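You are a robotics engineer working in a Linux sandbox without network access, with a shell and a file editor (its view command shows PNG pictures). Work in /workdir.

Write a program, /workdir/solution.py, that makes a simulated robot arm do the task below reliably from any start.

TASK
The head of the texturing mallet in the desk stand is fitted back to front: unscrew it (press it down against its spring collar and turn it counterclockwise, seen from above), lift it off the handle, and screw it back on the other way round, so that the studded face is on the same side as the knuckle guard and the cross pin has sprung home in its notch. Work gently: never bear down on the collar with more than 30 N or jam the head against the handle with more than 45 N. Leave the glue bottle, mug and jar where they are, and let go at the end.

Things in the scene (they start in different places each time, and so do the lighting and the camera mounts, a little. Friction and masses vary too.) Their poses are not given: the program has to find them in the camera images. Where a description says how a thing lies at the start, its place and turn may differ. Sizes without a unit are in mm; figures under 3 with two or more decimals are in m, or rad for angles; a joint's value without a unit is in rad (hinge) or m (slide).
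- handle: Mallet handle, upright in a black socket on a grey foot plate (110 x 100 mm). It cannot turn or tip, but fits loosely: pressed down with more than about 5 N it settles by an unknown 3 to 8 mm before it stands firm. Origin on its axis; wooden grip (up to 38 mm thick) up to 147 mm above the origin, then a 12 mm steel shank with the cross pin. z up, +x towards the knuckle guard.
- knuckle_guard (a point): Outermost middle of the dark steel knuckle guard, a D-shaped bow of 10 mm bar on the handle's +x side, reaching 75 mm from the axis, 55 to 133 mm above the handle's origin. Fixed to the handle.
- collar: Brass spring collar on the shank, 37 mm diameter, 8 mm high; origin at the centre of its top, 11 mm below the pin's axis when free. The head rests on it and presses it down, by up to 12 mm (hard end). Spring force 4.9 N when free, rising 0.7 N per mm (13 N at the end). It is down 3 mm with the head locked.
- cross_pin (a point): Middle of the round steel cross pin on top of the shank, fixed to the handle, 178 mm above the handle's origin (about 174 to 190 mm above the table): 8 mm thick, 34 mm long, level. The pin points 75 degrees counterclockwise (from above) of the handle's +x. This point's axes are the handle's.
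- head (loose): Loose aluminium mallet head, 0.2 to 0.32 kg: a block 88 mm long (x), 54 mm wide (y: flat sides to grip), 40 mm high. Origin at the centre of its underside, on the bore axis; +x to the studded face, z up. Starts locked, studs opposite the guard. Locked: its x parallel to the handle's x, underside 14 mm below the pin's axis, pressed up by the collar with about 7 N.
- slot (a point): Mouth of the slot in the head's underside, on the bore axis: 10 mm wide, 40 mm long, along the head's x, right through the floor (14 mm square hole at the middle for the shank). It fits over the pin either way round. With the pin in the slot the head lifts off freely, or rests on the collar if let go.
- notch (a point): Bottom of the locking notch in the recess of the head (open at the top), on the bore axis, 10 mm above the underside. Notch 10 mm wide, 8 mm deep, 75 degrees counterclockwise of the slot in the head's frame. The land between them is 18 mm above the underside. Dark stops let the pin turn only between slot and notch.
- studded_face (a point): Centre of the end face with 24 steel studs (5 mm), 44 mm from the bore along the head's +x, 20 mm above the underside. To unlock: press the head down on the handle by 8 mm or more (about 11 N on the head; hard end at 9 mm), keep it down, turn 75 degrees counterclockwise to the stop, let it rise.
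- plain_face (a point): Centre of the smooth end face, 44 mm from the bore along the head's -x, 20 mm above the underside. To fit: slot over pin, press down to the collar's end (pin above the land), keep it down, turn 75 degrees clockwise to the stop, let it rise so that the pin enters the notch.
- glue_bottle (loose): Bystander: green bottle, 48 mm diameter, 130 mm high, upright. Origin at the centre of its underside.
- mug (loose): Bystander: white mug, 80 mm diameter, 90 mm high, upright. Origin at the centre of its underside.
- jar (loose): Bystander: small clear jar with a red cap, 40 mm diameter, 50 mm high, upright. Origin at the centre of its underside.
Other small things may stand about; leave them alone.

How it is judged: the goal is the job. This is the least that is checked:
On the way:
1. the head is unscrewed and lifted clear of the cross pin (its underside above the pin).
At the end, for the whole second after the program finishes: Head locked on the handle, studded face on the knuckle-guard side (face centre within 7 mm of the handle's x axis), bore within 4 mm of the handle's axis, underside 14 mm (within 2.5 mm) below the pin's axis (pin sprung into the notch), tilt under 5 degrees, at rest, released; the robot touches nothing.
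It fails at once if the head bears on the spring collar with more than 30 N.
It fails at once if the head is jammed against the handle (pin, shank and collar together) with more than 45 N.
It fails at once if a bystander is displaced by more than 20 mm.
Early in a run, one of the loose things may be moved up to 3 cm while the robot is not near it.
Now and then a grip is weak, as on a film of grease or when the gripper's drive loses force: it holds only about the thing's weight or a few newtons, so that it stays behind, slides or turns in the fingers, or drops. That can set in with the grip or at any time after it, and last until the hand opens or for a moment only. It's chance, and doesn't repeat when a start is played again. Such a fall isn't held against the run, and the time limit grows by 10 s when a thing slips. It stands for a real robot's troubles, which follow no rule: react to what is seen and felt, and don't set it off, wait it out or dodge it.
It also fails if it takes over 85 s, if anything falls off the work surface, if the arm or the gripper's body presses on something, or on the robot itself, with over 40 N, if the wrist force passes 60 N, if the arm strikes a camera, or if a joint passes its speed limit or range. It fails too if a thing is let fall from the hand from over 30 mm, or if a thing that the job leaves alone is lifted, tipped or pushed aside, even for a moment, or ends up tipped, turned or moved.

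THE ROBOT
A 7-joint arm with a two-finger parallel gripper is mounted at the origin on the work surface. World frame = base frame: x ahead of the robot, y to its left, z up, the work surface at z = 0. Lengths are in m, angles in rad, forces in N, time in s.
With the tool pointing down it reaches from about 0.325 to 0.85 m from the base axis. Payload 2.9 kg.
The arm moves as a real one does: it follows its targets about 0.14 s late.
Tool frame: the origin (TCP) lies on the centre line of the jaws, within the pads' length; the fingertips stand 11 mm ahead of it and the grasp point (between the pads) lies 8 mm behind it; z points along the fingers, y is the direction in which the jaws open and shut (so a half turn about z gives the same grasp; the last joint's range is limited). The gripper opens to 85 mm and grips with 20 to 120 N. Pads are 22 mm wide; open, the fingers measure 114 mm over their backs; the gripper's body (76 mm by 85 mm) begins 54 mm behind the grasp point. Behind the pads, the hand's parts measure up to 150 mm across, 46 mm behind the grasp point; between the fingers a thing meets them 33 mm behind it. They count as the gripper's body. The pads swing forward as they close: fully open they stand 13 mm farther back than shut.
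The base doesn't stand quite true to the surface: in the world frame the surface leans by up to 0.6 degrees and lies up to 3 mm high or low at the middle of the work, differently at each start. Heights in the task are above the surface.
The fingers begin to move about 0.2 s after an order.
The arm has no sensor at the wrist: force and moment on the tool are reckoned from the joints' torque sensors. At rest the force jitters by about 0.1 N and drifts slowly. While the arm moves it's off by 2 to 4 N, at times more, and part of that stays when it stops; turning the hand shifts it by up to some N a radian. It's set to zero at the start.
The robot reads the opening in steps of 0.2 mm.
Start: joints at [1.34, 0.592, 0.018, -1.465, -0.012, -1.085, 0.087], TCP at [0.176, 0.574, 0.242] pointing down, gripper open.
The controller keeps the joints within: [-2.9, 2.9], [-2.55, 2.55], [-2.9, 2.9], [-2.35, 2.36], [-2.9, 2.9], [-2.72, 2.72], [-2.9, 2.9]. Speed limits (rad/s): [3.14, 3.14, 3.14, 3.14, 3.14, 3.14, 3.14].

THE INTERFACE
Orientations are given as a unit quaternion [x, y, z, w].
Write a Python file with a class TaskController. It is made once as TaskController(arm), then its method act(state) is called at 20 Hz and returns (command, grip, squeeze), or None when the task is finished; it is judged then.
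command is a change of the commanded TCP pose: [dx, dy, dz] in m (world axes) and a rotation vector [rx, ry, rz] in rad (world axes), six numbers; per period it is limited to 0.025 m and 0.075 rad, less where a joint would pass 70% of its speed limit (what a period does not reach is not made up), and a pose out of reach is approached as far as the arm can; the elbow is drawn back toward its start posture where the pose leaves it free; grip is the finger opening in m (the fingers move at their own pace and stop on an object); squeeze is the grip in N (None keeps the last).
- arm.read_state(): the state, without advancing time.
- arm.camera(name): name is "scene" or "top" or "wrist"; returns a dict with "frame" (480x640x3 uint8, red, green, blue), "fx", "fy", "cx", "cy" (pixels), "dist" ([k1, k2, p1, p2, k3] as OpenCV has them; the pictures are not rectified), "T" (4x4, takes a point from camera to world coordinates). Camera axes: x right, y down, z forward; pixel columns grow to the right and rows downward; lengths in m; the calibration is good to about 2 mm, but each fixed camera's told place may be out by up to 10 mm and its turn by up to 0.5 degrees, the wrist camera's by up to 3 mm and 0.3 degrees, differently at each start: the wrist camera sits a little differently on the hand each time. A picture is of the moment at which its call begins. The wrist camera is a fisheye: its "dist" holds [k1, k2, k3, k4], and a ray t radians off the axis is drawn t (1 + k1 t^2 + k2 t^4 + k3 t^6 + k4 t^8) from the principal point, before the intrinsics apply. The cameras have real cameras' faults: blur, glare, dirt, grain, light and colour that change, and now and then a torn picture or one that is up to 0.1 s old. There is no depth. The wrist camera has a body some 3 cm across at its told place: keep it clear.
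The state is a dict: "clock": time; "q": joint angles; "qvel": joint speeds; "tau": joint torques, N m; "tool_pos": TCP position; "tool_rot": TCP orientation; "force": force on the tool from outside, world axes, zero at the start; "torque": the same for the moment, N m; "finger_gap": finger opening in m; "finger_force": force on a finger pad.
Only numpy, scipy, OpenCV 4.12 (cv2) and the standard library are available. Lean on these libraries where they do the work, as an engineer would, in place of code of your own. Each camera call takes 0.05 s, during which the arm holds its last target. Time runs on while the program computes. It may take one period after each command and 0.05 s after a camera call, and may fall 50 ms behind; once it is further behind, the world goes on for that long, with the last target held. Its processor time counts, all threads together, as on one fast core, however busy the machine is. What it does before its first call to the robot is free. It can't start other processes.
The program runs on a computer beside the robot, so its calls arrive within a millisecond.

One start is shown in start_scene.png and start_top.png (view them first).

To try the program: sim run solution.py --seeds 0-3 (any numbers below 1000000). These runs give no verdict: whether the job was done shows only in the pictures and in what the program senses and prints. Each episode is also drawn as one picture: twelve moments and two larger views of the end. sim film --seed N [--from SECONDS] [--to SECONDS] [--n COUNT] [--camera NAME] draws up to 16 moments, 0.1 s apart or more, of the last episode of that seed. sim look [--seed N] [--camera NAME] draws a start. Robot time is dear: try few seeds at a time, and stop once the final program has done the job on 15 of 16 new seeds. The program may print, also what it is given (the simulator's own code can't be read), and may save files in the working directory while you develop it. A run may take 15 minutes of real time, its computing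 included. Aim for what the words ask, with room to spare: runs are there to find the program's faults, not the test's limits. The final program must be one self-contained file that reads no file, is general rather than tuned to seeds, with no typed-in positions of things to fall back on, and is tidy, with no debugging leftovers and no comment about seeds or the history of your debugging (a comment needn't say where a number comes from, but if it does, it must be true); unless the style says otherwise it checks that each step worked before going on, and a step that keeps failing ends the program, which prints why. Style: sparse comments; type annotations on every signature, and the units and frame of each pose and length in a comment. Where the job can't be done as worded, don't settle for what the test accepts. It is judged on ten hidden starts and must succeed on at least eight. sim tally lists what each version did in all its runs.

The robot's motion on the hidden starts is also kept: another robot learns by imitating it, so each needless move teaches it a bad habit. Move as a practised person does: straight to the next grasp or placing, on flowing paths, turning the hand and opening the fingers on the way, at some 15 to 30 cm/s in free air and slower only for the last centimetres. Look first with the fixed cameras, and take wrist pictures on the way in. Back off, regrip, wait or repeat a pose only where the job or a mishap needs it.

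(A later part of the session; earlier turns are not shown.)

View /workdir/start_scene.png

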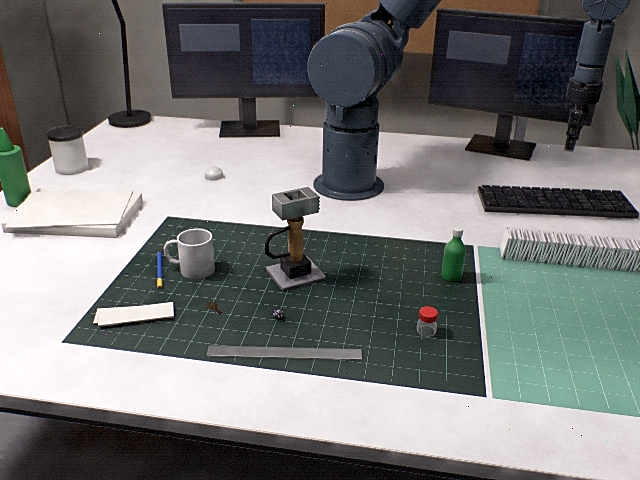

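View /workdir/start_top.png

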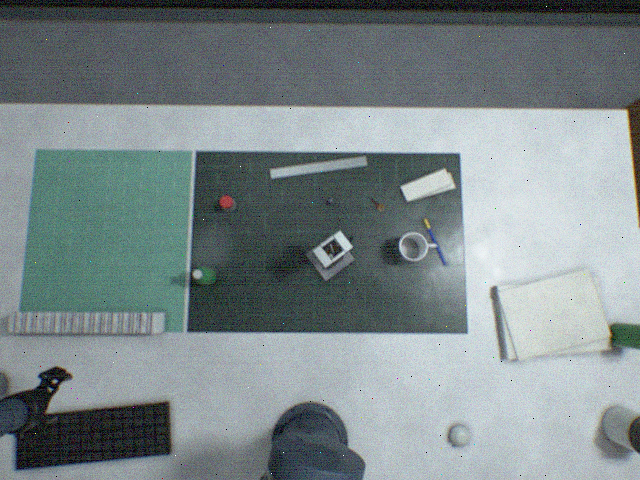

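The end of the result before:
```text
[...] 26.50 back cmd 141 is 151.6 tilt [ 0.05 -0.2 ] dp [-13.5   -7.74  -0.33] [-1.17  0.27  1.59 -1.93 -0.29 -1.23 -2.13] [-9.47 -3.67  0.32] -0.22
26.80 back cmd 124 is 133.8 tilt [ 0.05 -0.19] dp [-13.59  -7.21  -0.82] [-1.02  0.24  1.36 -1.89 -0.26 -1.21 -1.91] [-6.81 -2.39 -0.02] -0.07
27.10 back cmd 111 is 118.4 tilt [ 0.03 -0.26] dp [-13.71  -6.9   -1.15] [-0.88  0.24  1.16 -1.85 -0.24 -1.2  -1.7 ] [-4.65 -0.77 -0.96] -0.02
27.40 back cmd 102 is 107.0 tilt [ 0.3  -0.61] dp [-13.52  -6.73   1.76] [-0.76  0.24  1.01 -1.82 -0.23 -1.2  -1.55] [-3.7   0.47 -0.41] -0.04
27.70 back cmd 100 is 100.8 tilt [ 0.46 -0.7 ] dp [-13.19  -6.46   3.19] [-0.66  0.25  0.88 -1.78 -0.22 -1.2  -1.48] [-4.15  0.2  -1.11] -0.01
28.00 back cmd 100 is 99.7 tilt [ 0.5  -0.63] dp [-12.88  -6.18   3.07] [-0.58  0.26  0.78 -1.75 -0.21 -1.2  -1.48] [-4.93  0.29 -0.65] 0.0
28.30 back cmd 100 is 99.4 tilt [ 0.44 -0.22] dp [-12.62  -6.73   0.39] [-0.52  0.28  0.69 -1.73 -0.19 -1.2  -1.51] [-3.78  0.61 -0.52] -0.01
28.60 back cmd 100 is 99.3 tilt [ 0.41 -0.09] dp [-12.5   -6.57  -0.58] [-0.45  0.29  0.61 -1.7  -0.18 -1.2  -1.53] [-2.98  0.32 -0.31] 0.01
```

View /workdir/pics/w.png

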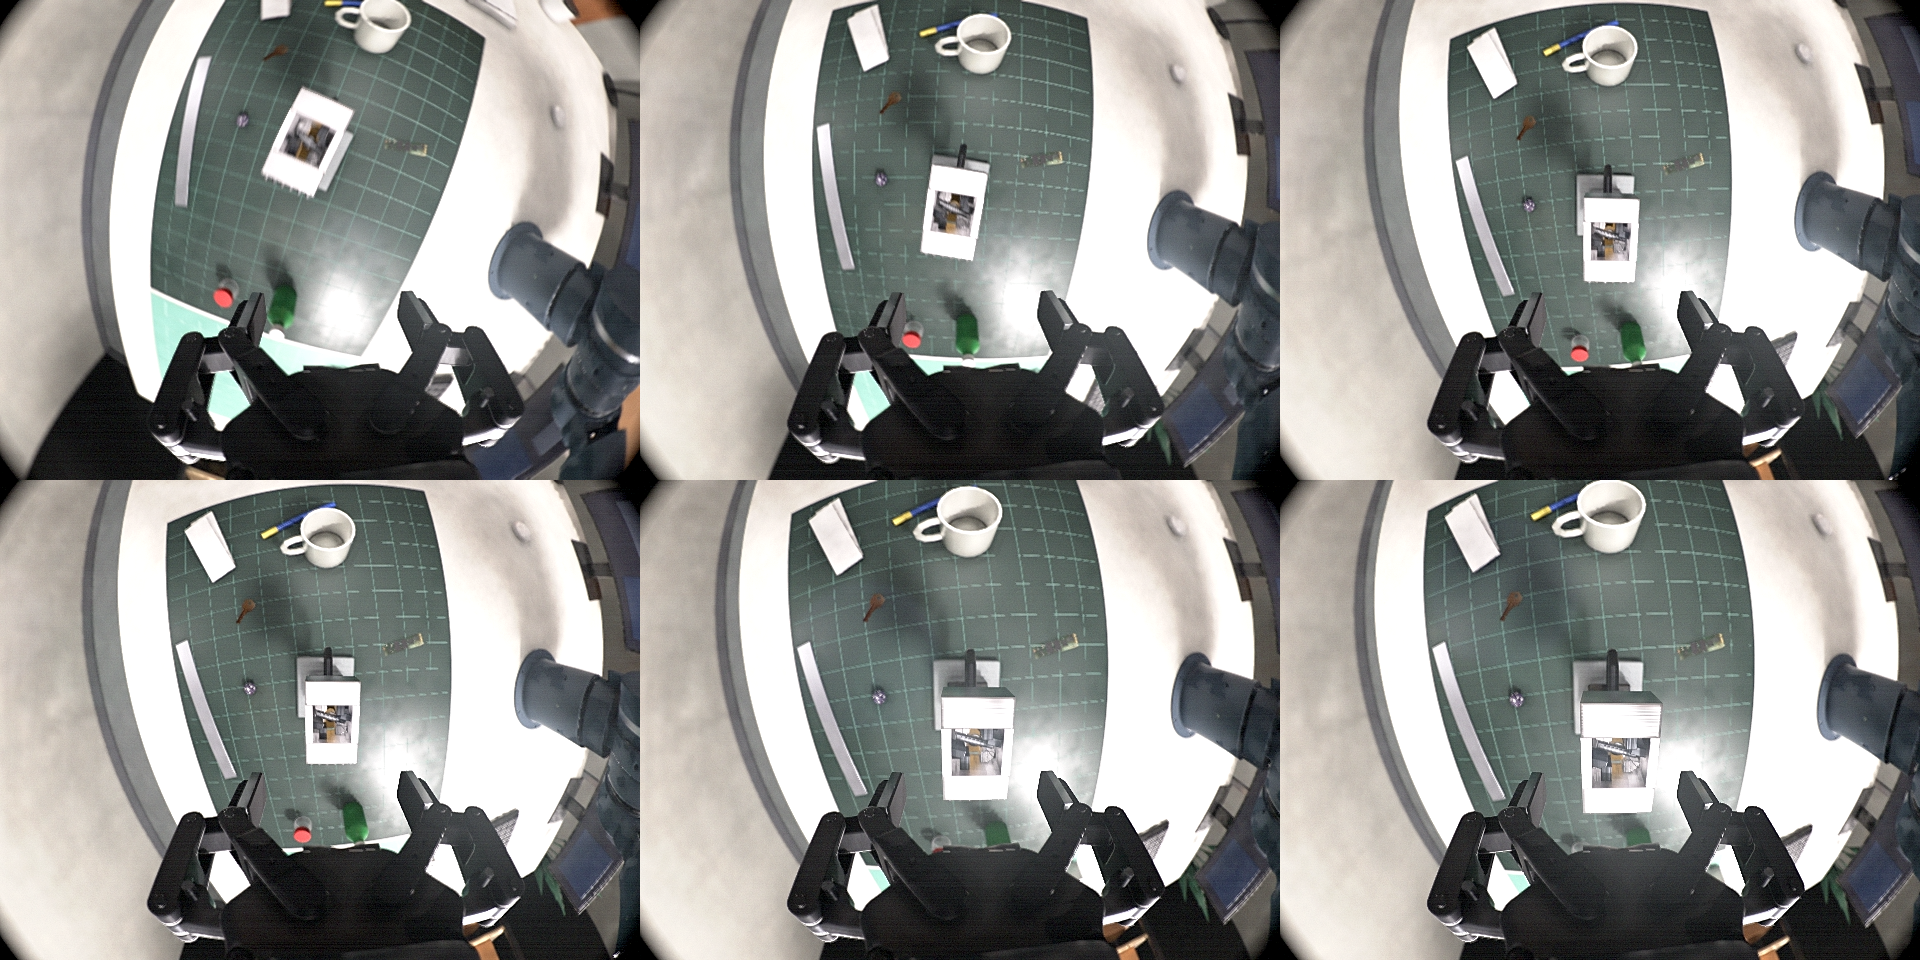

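```bash
cd /workdir; cat > plot.py <<'E'
import numpy as np,cv2
def plot(panels,fn,W=1700,H=210):
    cols=[(0,0,220),(0,150,0),(220,0,0),(0,150,200),(200,0,200),(150,150,0),(0,0,0)]
    out=[]
    for name,t,Y in panels:
        Y=np.asarray(Y,float).reshape(len(t),-1); t=np.asarray(t); im=np.full((H,W,3),255,np.uint8)
        lo,hi=np.nanmin(Y),np.nanmax(Y); d=hi-lo+1e-9; lo-=.05*d; hi+=.05*d
        fx=lambda x:(60+(x-t[0])/(t[-1]-t[0])*(W-70)); fy=lambda y:(H-15-(y-lo)/(hi-lo)*(H-20))
        def ticks(a,b,n):
            s=10**np.floor(np.log10((b-a)/n)); s*= [m for m in(1,2,5,10) if (b-a)/(s*m)<=n][0]; return np.arange(np.ceil(a/s),np.floor(b/s)+1)*s
        for y in ticks(lo,hi,9): cv2.line(im,(60,int(fy(y))),(W,int(fy(y))),(225,)*3); cv2.putText(im,f'{y:.4g}',(2,int(fy(y))+4),0,.4,(0,0,0))
        for x in ticks(t[0],t[-1],35): cv2.line(im,(int(fx(x)),0),(int(fx(x)),H-15),(225,)*3); cv2.putText(im,f'{x:.4g}',(int(fx(x))-8,H-3),0,.4,(0,0,0))
        for k in range(Y.shape[1]):
            ok=np.isfinite(Y[:,k]); cv2.polylines(im,[(np.c_[fx(t[ok]),fy(Y[ok,k])]*8).astype(np.int32)],False,cols[k%7],1,cv2.LINE_AA,3)
        cv2.putText(im,name,(70,15),0,.55,(0,0,0)); out.append(im)
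    cv2.imwrite(fn,np.vstack(out))
E
cat > a2.py <<'E'
import pickle,glob,numpy as np,cv2
from plot import plot
from scipy.spatial.transform import Rotation as R
from scipy.optimize import least_squares
np.set_printoptions(precision=4,suppress=True,linewidth=200)
log,pics=pickle.load(open(glob.glob('data/p1_*')[0],'rb'))
A=lambda k:np.array([l[k] for l in log])
q=A('q');P=A('tool_pos');Q=R.from_quat(A('tool_rot'));t=A('clock')
def fk(q,x,sg):
    r=R.identity(len(q)); p=np.zeros((len(q),3))
    for i in range(7):
        p=p+r.apply(x[3*i:3*i+3]); r=r*R.from_rotvec(np.outer(q[:,i]*sg[i],[0,0,1] if i%2==0 else [0,1,0]))
    return p+r.apply(x[21:24]),r*R.from_rotvec(x[24:27])
import itertools
best=[]
for s in itertools.product((1,-1),repeat=6):
    sg=(1,)+s; p,r=fk(q[::20],np.zeros(27),sg); e=(r.inv()*Q[::20]); best.append(((e*e.mean().inv()).magnitude().mean(),sg,e.mean().as_rotvec()))
best.sort(key=lambda b:b[0]); print(best[:2]); sg=best[0][1]
x=np.zeros(27); x[24:]=best[0][2]
idx=[5,9,11,15,17,23,3,21,22,4,10,16]
def f(v):
    x[idx]=v; return (fk(q,x,sg)[0]-P).ravel()
r=least_squares(f,np.zeros(len(idx))); print(r.x,np.abs(r.fun).max())
m=(t>4)&(t<12); M=Q.as_matrix()
plot([('dp',t[m],np.clip((P-A('p'))[m]*1e3,-8,8)),('tilt',t[m],np.degrees(M[m,:2,2])),('qvel',t[m],np.clip(A('qvel')[m,:6],-.2,.2)),('tau',t[m],(A('tau')-A('tau')[m].mean(0))[m]),('F',t[m],A('force')[m]-A('force')[m][0]),('z',t[m],np.c_[P[m,2],A('p')[m,2]]),('q2,q4',t[m],(q-q[m].mean(0))[m][:,[1,3,5]])],'pics/p.png')
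E
python3 a2.py
```

View /workdir/pics/p.png

```text
[(np.float64(4.712247089894769e-16), (1, 1, 1, -1, 1, -1, 1), array([-0.    , -0.    , -3.1416])), (np.float64(0.02369310597206486), (1, -1, 1, 1, 1, 1, 1), array([ 0.0004,  0.009 , -3.1416]))]
[ 0.3712 -0.      0.4755  0.      0.3736  0.3481  0.     -0.     -0.      0.1266 -0.0993 -0.074 ] 3.885780586188048e-16
```

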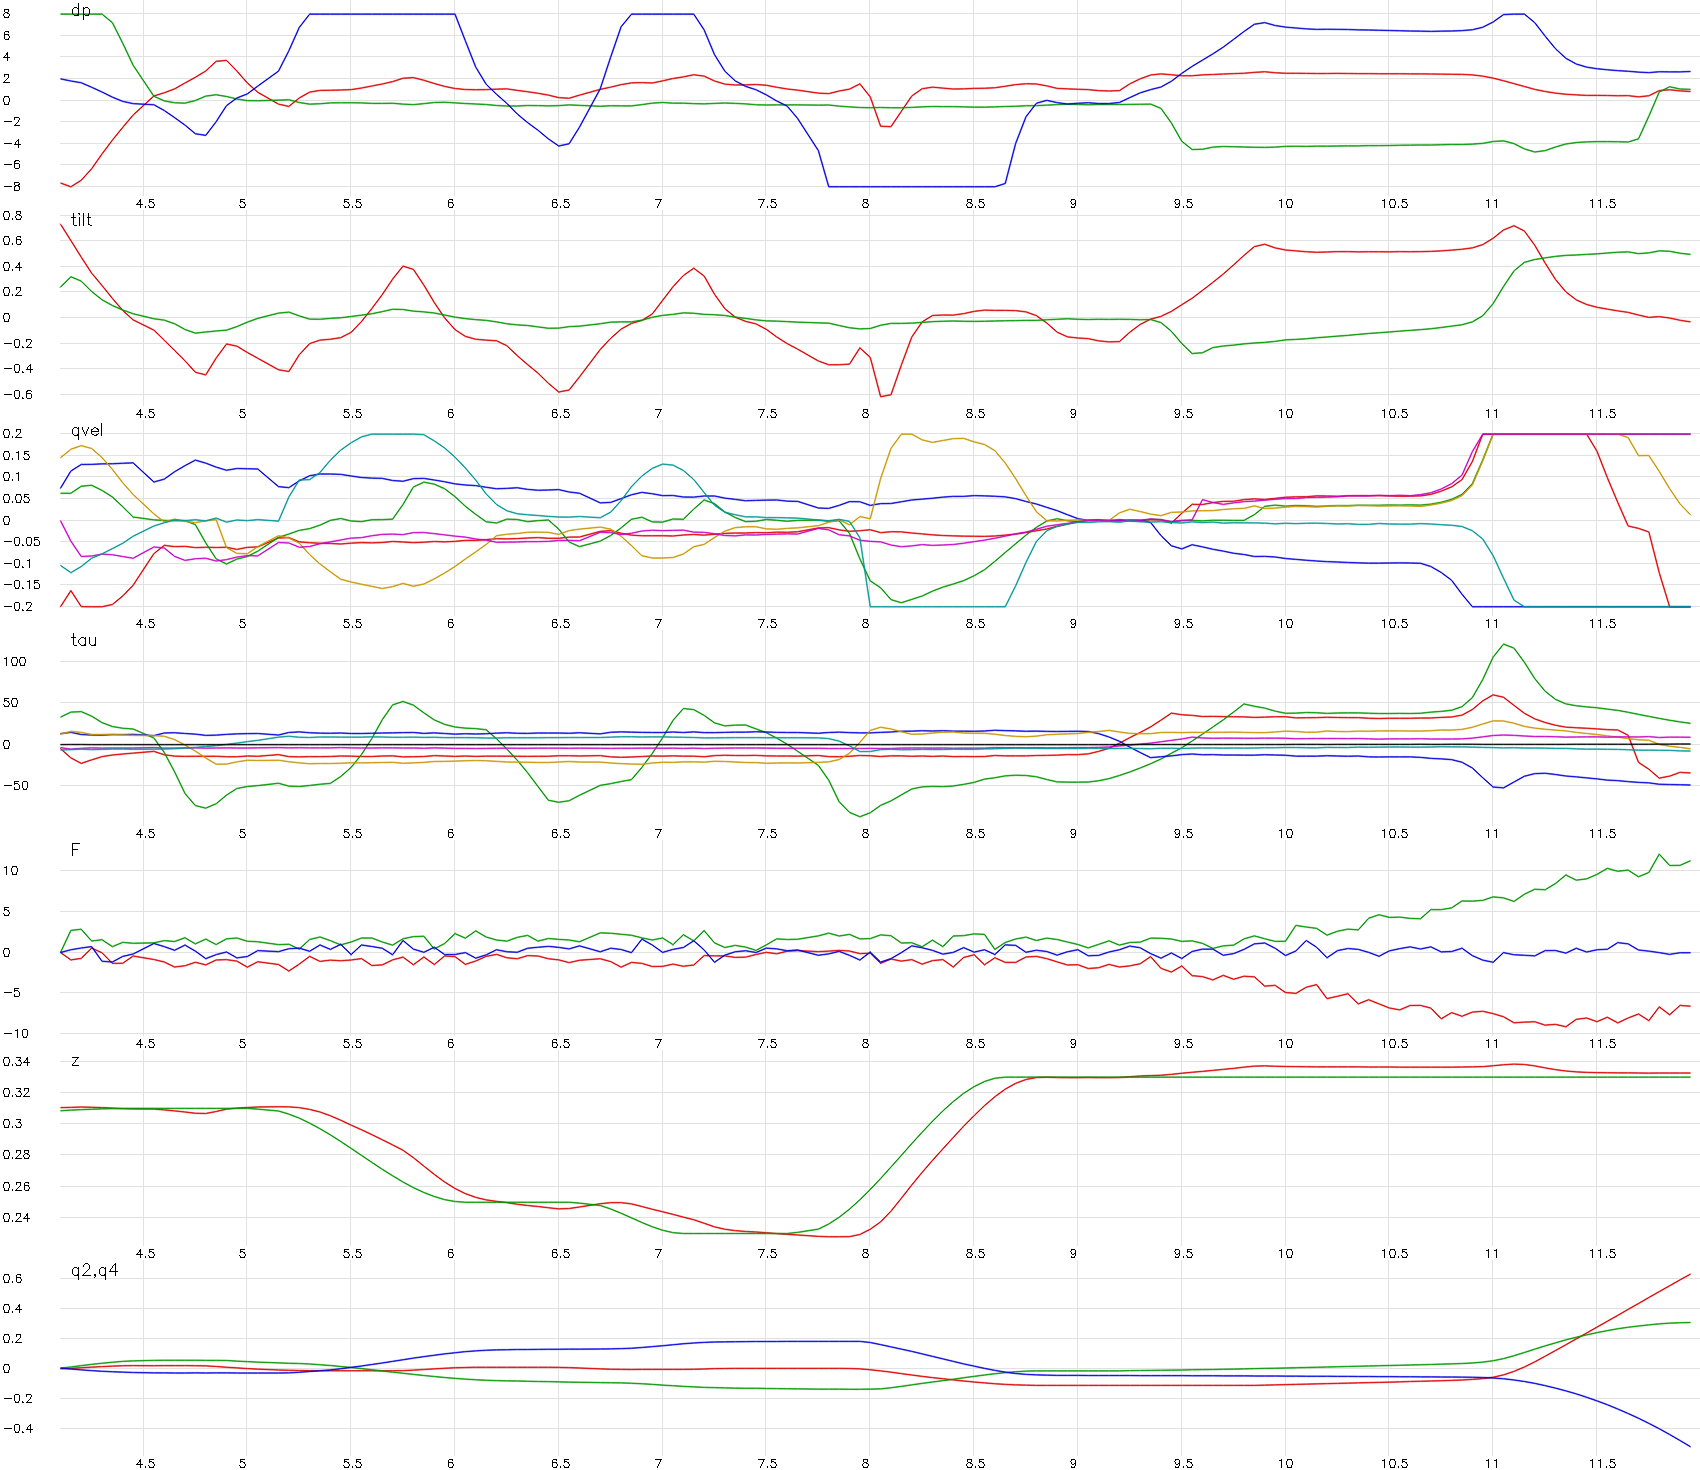

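```bash
cd /workdir; cat > kin.py <<'E'
import numpy as np
from scipy.spatial.transform import Rotation as R
OFF=np.array([[0,0,0],[0,.1266,.3712],[0,0,0],[0,-.0993,.4755],[0,0,0],[0,-.074,.3736],[0,0,0],[0,0,.3481]])
AX=np.array([[0,0,1],[0,1,0],[0,0,1],[0,-1,0],[0,0,1],[0,-1,0],[0,0,1]],float)
import cv2
def fk(q):
    r=np.eye(3);p=np.zeros(3);ps=[];zs=[];rs=[]
    for i in range(7):
        p=p+r@OFF[i]; ps.append(p); zs.append(r@AX[i]); r=r@cv2.Rodrigues(AX[i]*q[i])[0]; rs.append(r)
    p=p+r@OFF[7]; zs=np.array(zs); ps=np.array(ps)
    return p,r@np.diag([-1,-1,1]),np.vstack([np.cross(zs,p-ps).T,zs.T]),(ps,zs,rs)
def gravreg(q):
    _,_,_,(ps,zs,rs)=fk(q); Y=np.zeros((7,7,3))
    for j in range(7):
        for i in range(j+1):
            Y[i,j]=np.cross(zs[i],rs[j].T)[:,2]
    return Y.reshape(7,21)
E
cat > a3.py <<'E'
import pickle,glob,numpy as np,cv2
from plot import plot
from kin import *
np.set_printoptions(precision=3,suppress=True,linewidth=200)
log,pics=pickle.load(open(glob.glob('data/p1_*')[0],'rb'))
A=lambda k:np.array([l[k] for l in log])
q=A('q');P=A('tool_pos');t=A('clock');v=A('qvel');tau=A('tau')
print(np.abs(np.array([fk(x)[0] for x in q])-P).max())
a=np.gradient(v,t,axis=0); Y=np.array([gravreg(x) for x in q])
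rows=[];b=[];W=1/np.array([20,40,15,15,5,5,1.])
for i in range(7):
    m=abs(v[:,i])>.02; X=np.zeros((m.sum(),21+28)); X[:,:21]=Y[m,i]; X[:,21+4*i:25+4*i]=np.c_[np.sign(v[m,i]),v[m,i],a[m,i],np.ones(m.sum())]
    rows.append(X*W[i]); b.append(tau[m,i]*W[i])
th=np.linalg.lstsq(np.vstack(rows),np.concatenate(b),rcond=1e-6)[0]; print(th[:21].reshape(7,3)); print(th[21:].reshape(7,4))
g=Y@th[:21]; np.save('data/th.npy',th)
out=[]
for i in range(7):
    im=np.full((450,450,3),255,np.uint8); f=tau[:,i]-g[:,i]; s=np.percentile(abs(f),98)*1.2; sv=.4 if i<6 else 1.4
    cv2.line(im,(225,0),(225,450),(200,)*3);cv2.line(im,(0,225),(450,225),(200,)*3)
    for k in range(len(t)): cv2.circle(im,(int(225+v[k,i]/sv*225),int(225-f[k]/s*225)),1,(0,0,255) if t[k]<11 else (255,0,0))
    cv2.putText(im,f'j{i+1} +-{s:.1f} v+-{sv}',(5,15),0,.5,(0,0,0)); out.append(im)
out.append(out[0]*0)
cv2.imwrite('pics/p.png',np.vstack([np.hstack(out[:4]),np.hstack(out[4:])]))
E
python3 a3.py
```

View /workdir/pics/p.png

```text
0.00011382727165237805
[[ 0.     0.    -0.   ]
 [ 6.909 -0.    52.211]
 [ 8.234 -3.876 52.211]
 [-8.658 -3.876 15.253]
 [ 3.804 -0.672 15.253]
 [10.664 -0.672 11.425]
 [ 2.595 -0.63  11.425]]
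[[22.35  17.049  9.328  4.37 ]
 [43.235 29.075 27.298  7.222]
 [14.939  8.274  4.549  1.864]
 [16.178 11.057  4.722  6.992]
 [ 5.618  2.334  0.941  0.927]
 [ 6.873  3.14   0.827 11.467]
 [ 0.589  0.504  0.015 -0.308]]
```

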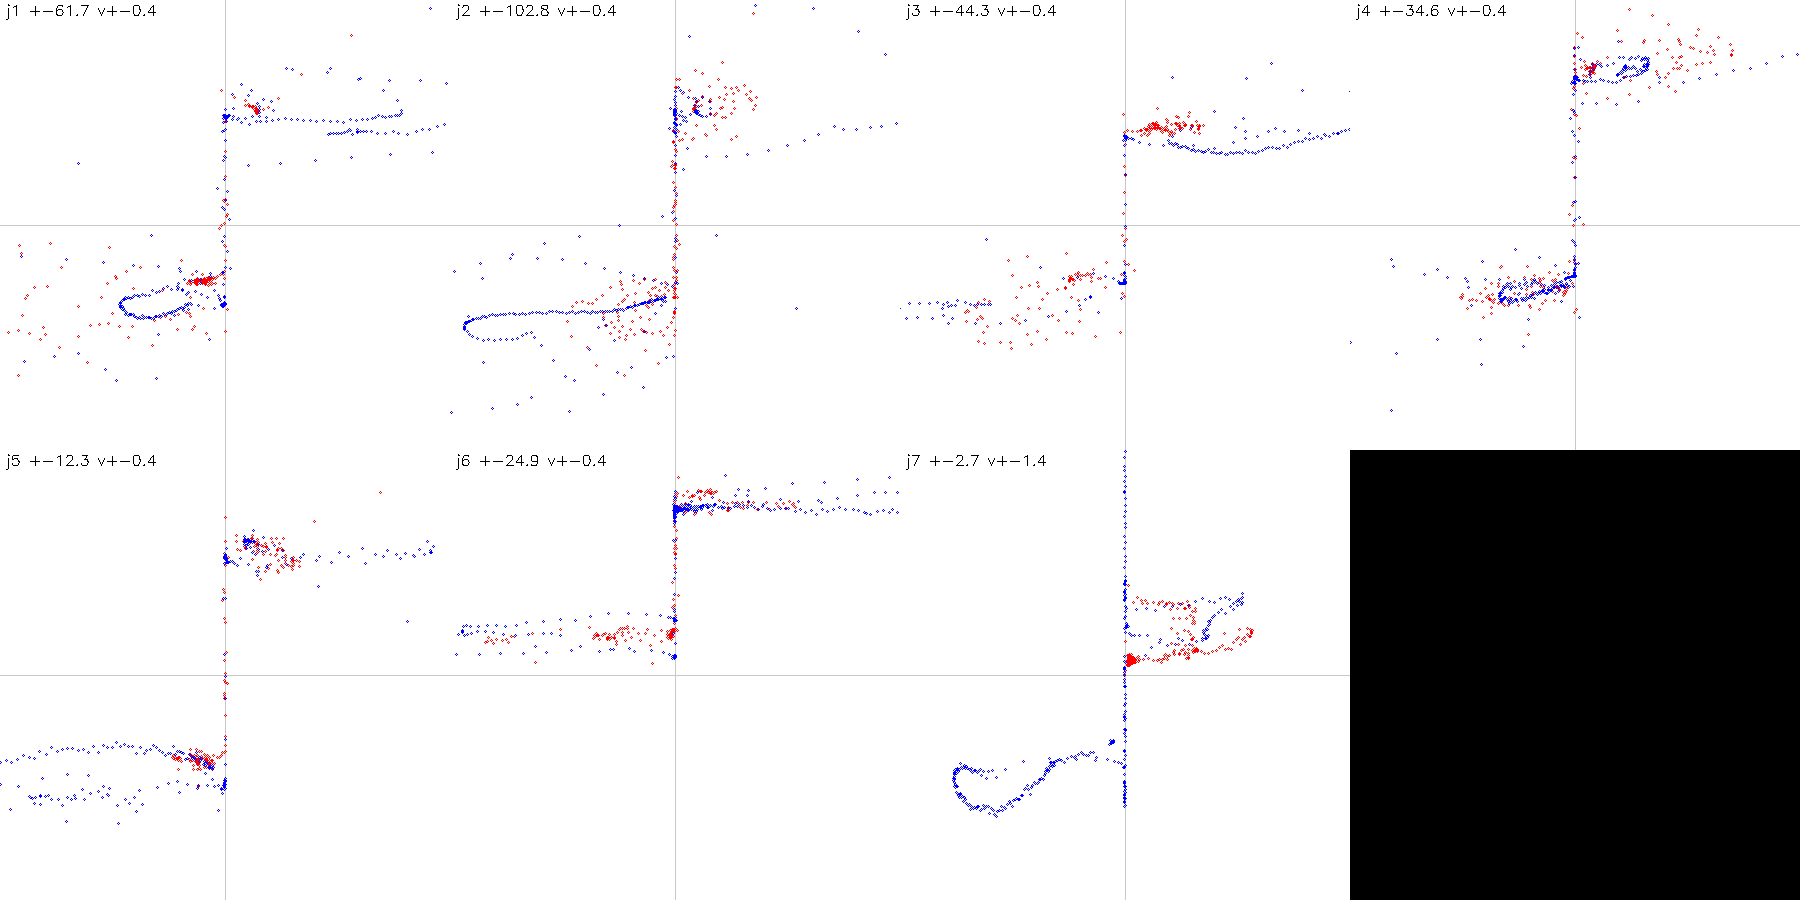

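```bash
cd /workdir; cat > a4.py <<'E'
import pickle,glob,numpy as np,cv2
from plot import plot
from kin import *
np.set_printoptions(precision=4,suppress=True,linewidth=200)
log,pics=pickle.load(open(glob.glob('data/p1_*')[0],'rb'))
A=lambda k:np.array([l[k] for l in log])
q=A('q');P=A('tool_pos');t=A('clock');v=A('qvel');tau=A('tau');pc=A('p');yaw=A('yaw');Q=R.from_quat(A('tool_rot'))
th=np.load('data/th.npy'); g=np.array([gravreg(x) for x in q])@th[:21]+th[21:].reshape(7,4)[:,3]
Rc=R.from_euler('z',yaw[:,None])*R.from_euler('x',np.pi)
J=np.array([fk(x)[2] for x in q]); f=tau-g
k=np.where((t>4.6)&(t<10.8))[0]
e=np.c_[pc[k-1]-P[k],(Rc[k-1]*Q[k].inv()).as_rotvec()]
dc=np.c_[np.diff(pc,axis=0),0*yaw[1:],0*yaw[1:],np.diff(yaw)]
w=np.array([1,1,1,.3,.3,.3])
for usev in (0,1):
    X=np.concatenate([J[k]*f[k,None,:],J[k]*v[k,None,:]*usev,np.tile(np.eye(6),(len(k),1,1))]+[dc[k-1-d][:,:,None] for d in (1,2,3,4)],2)
    s=np.linalg.lstsq((X*w[:,None]).reshape(-1,X.shape[2]),(e*w).ravel(),rcond=None)[0]
    print('Kp',1/s[:7],'T',s[7:14],'c',s[14:20],'fir',s[20:]); res=e-X@s; print(res.std(0)*1e3)
print('deadband',th[21:].reshape(7,4)[:,0]*s[:7])
# null space
N=np.array([np.linalg.svd(j)[2][-1] for j in J]); N*=np.sign(N[:,2:3])
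q0=np.array([1.34,0.592,0.018,-1.465,-0.012,-1.085,0.087])
plot([('res',t[k],res[:,:3]*1e3),('resr',t[k],res[:,3:]*1e3),('N',t,N),('nv',t,np.clip(np.c_[(N*v).sum(1),(N*(q0-q)).sum(1),(q0-q)[:,2]],-1,1)),('v',t,np.clip(v,-.5,.5)),('q',t,q)],'pics/p.png',H=260)
E
python3 a4.py
```

View /workdir/pics/p.png

```text
Kp [ 12871.9957   7840.0169  50216.4858 -32353.3679   2065.978    6802.5865     73.9017] T [-0. -0. -0. -0. -0. -0. -0.] c [-0.0015  0.0018 -0.0017  0.002   0.0003  0.0078] fir [ 2.7779 -2.5629  3.6951 -1.4991]
[0.8334 0.4686 1.2194 0.9063 2.4675 1.4152]
Kp [ 43675.1078   8199.2778  26126.6025 -23543.1306   2078.3715   4663.4223     67.5671] T [ 0.0039 -0.0088 -0.031  -0.0067 -0.031  -0.0146 -0.0083] c [-0.0015  0.0018 -0.0017  0.0018  0.0004  0.0093] fir [ 2.8685 -2.6735  3.8708 -1.4436]
[0.7893 0.4521 1.1718 0.8361 2.4107 1.2008]
deadband [ 0.0005  0.0053  0.0006 -0.0007  0.0027  0.0015  0.0087]
```

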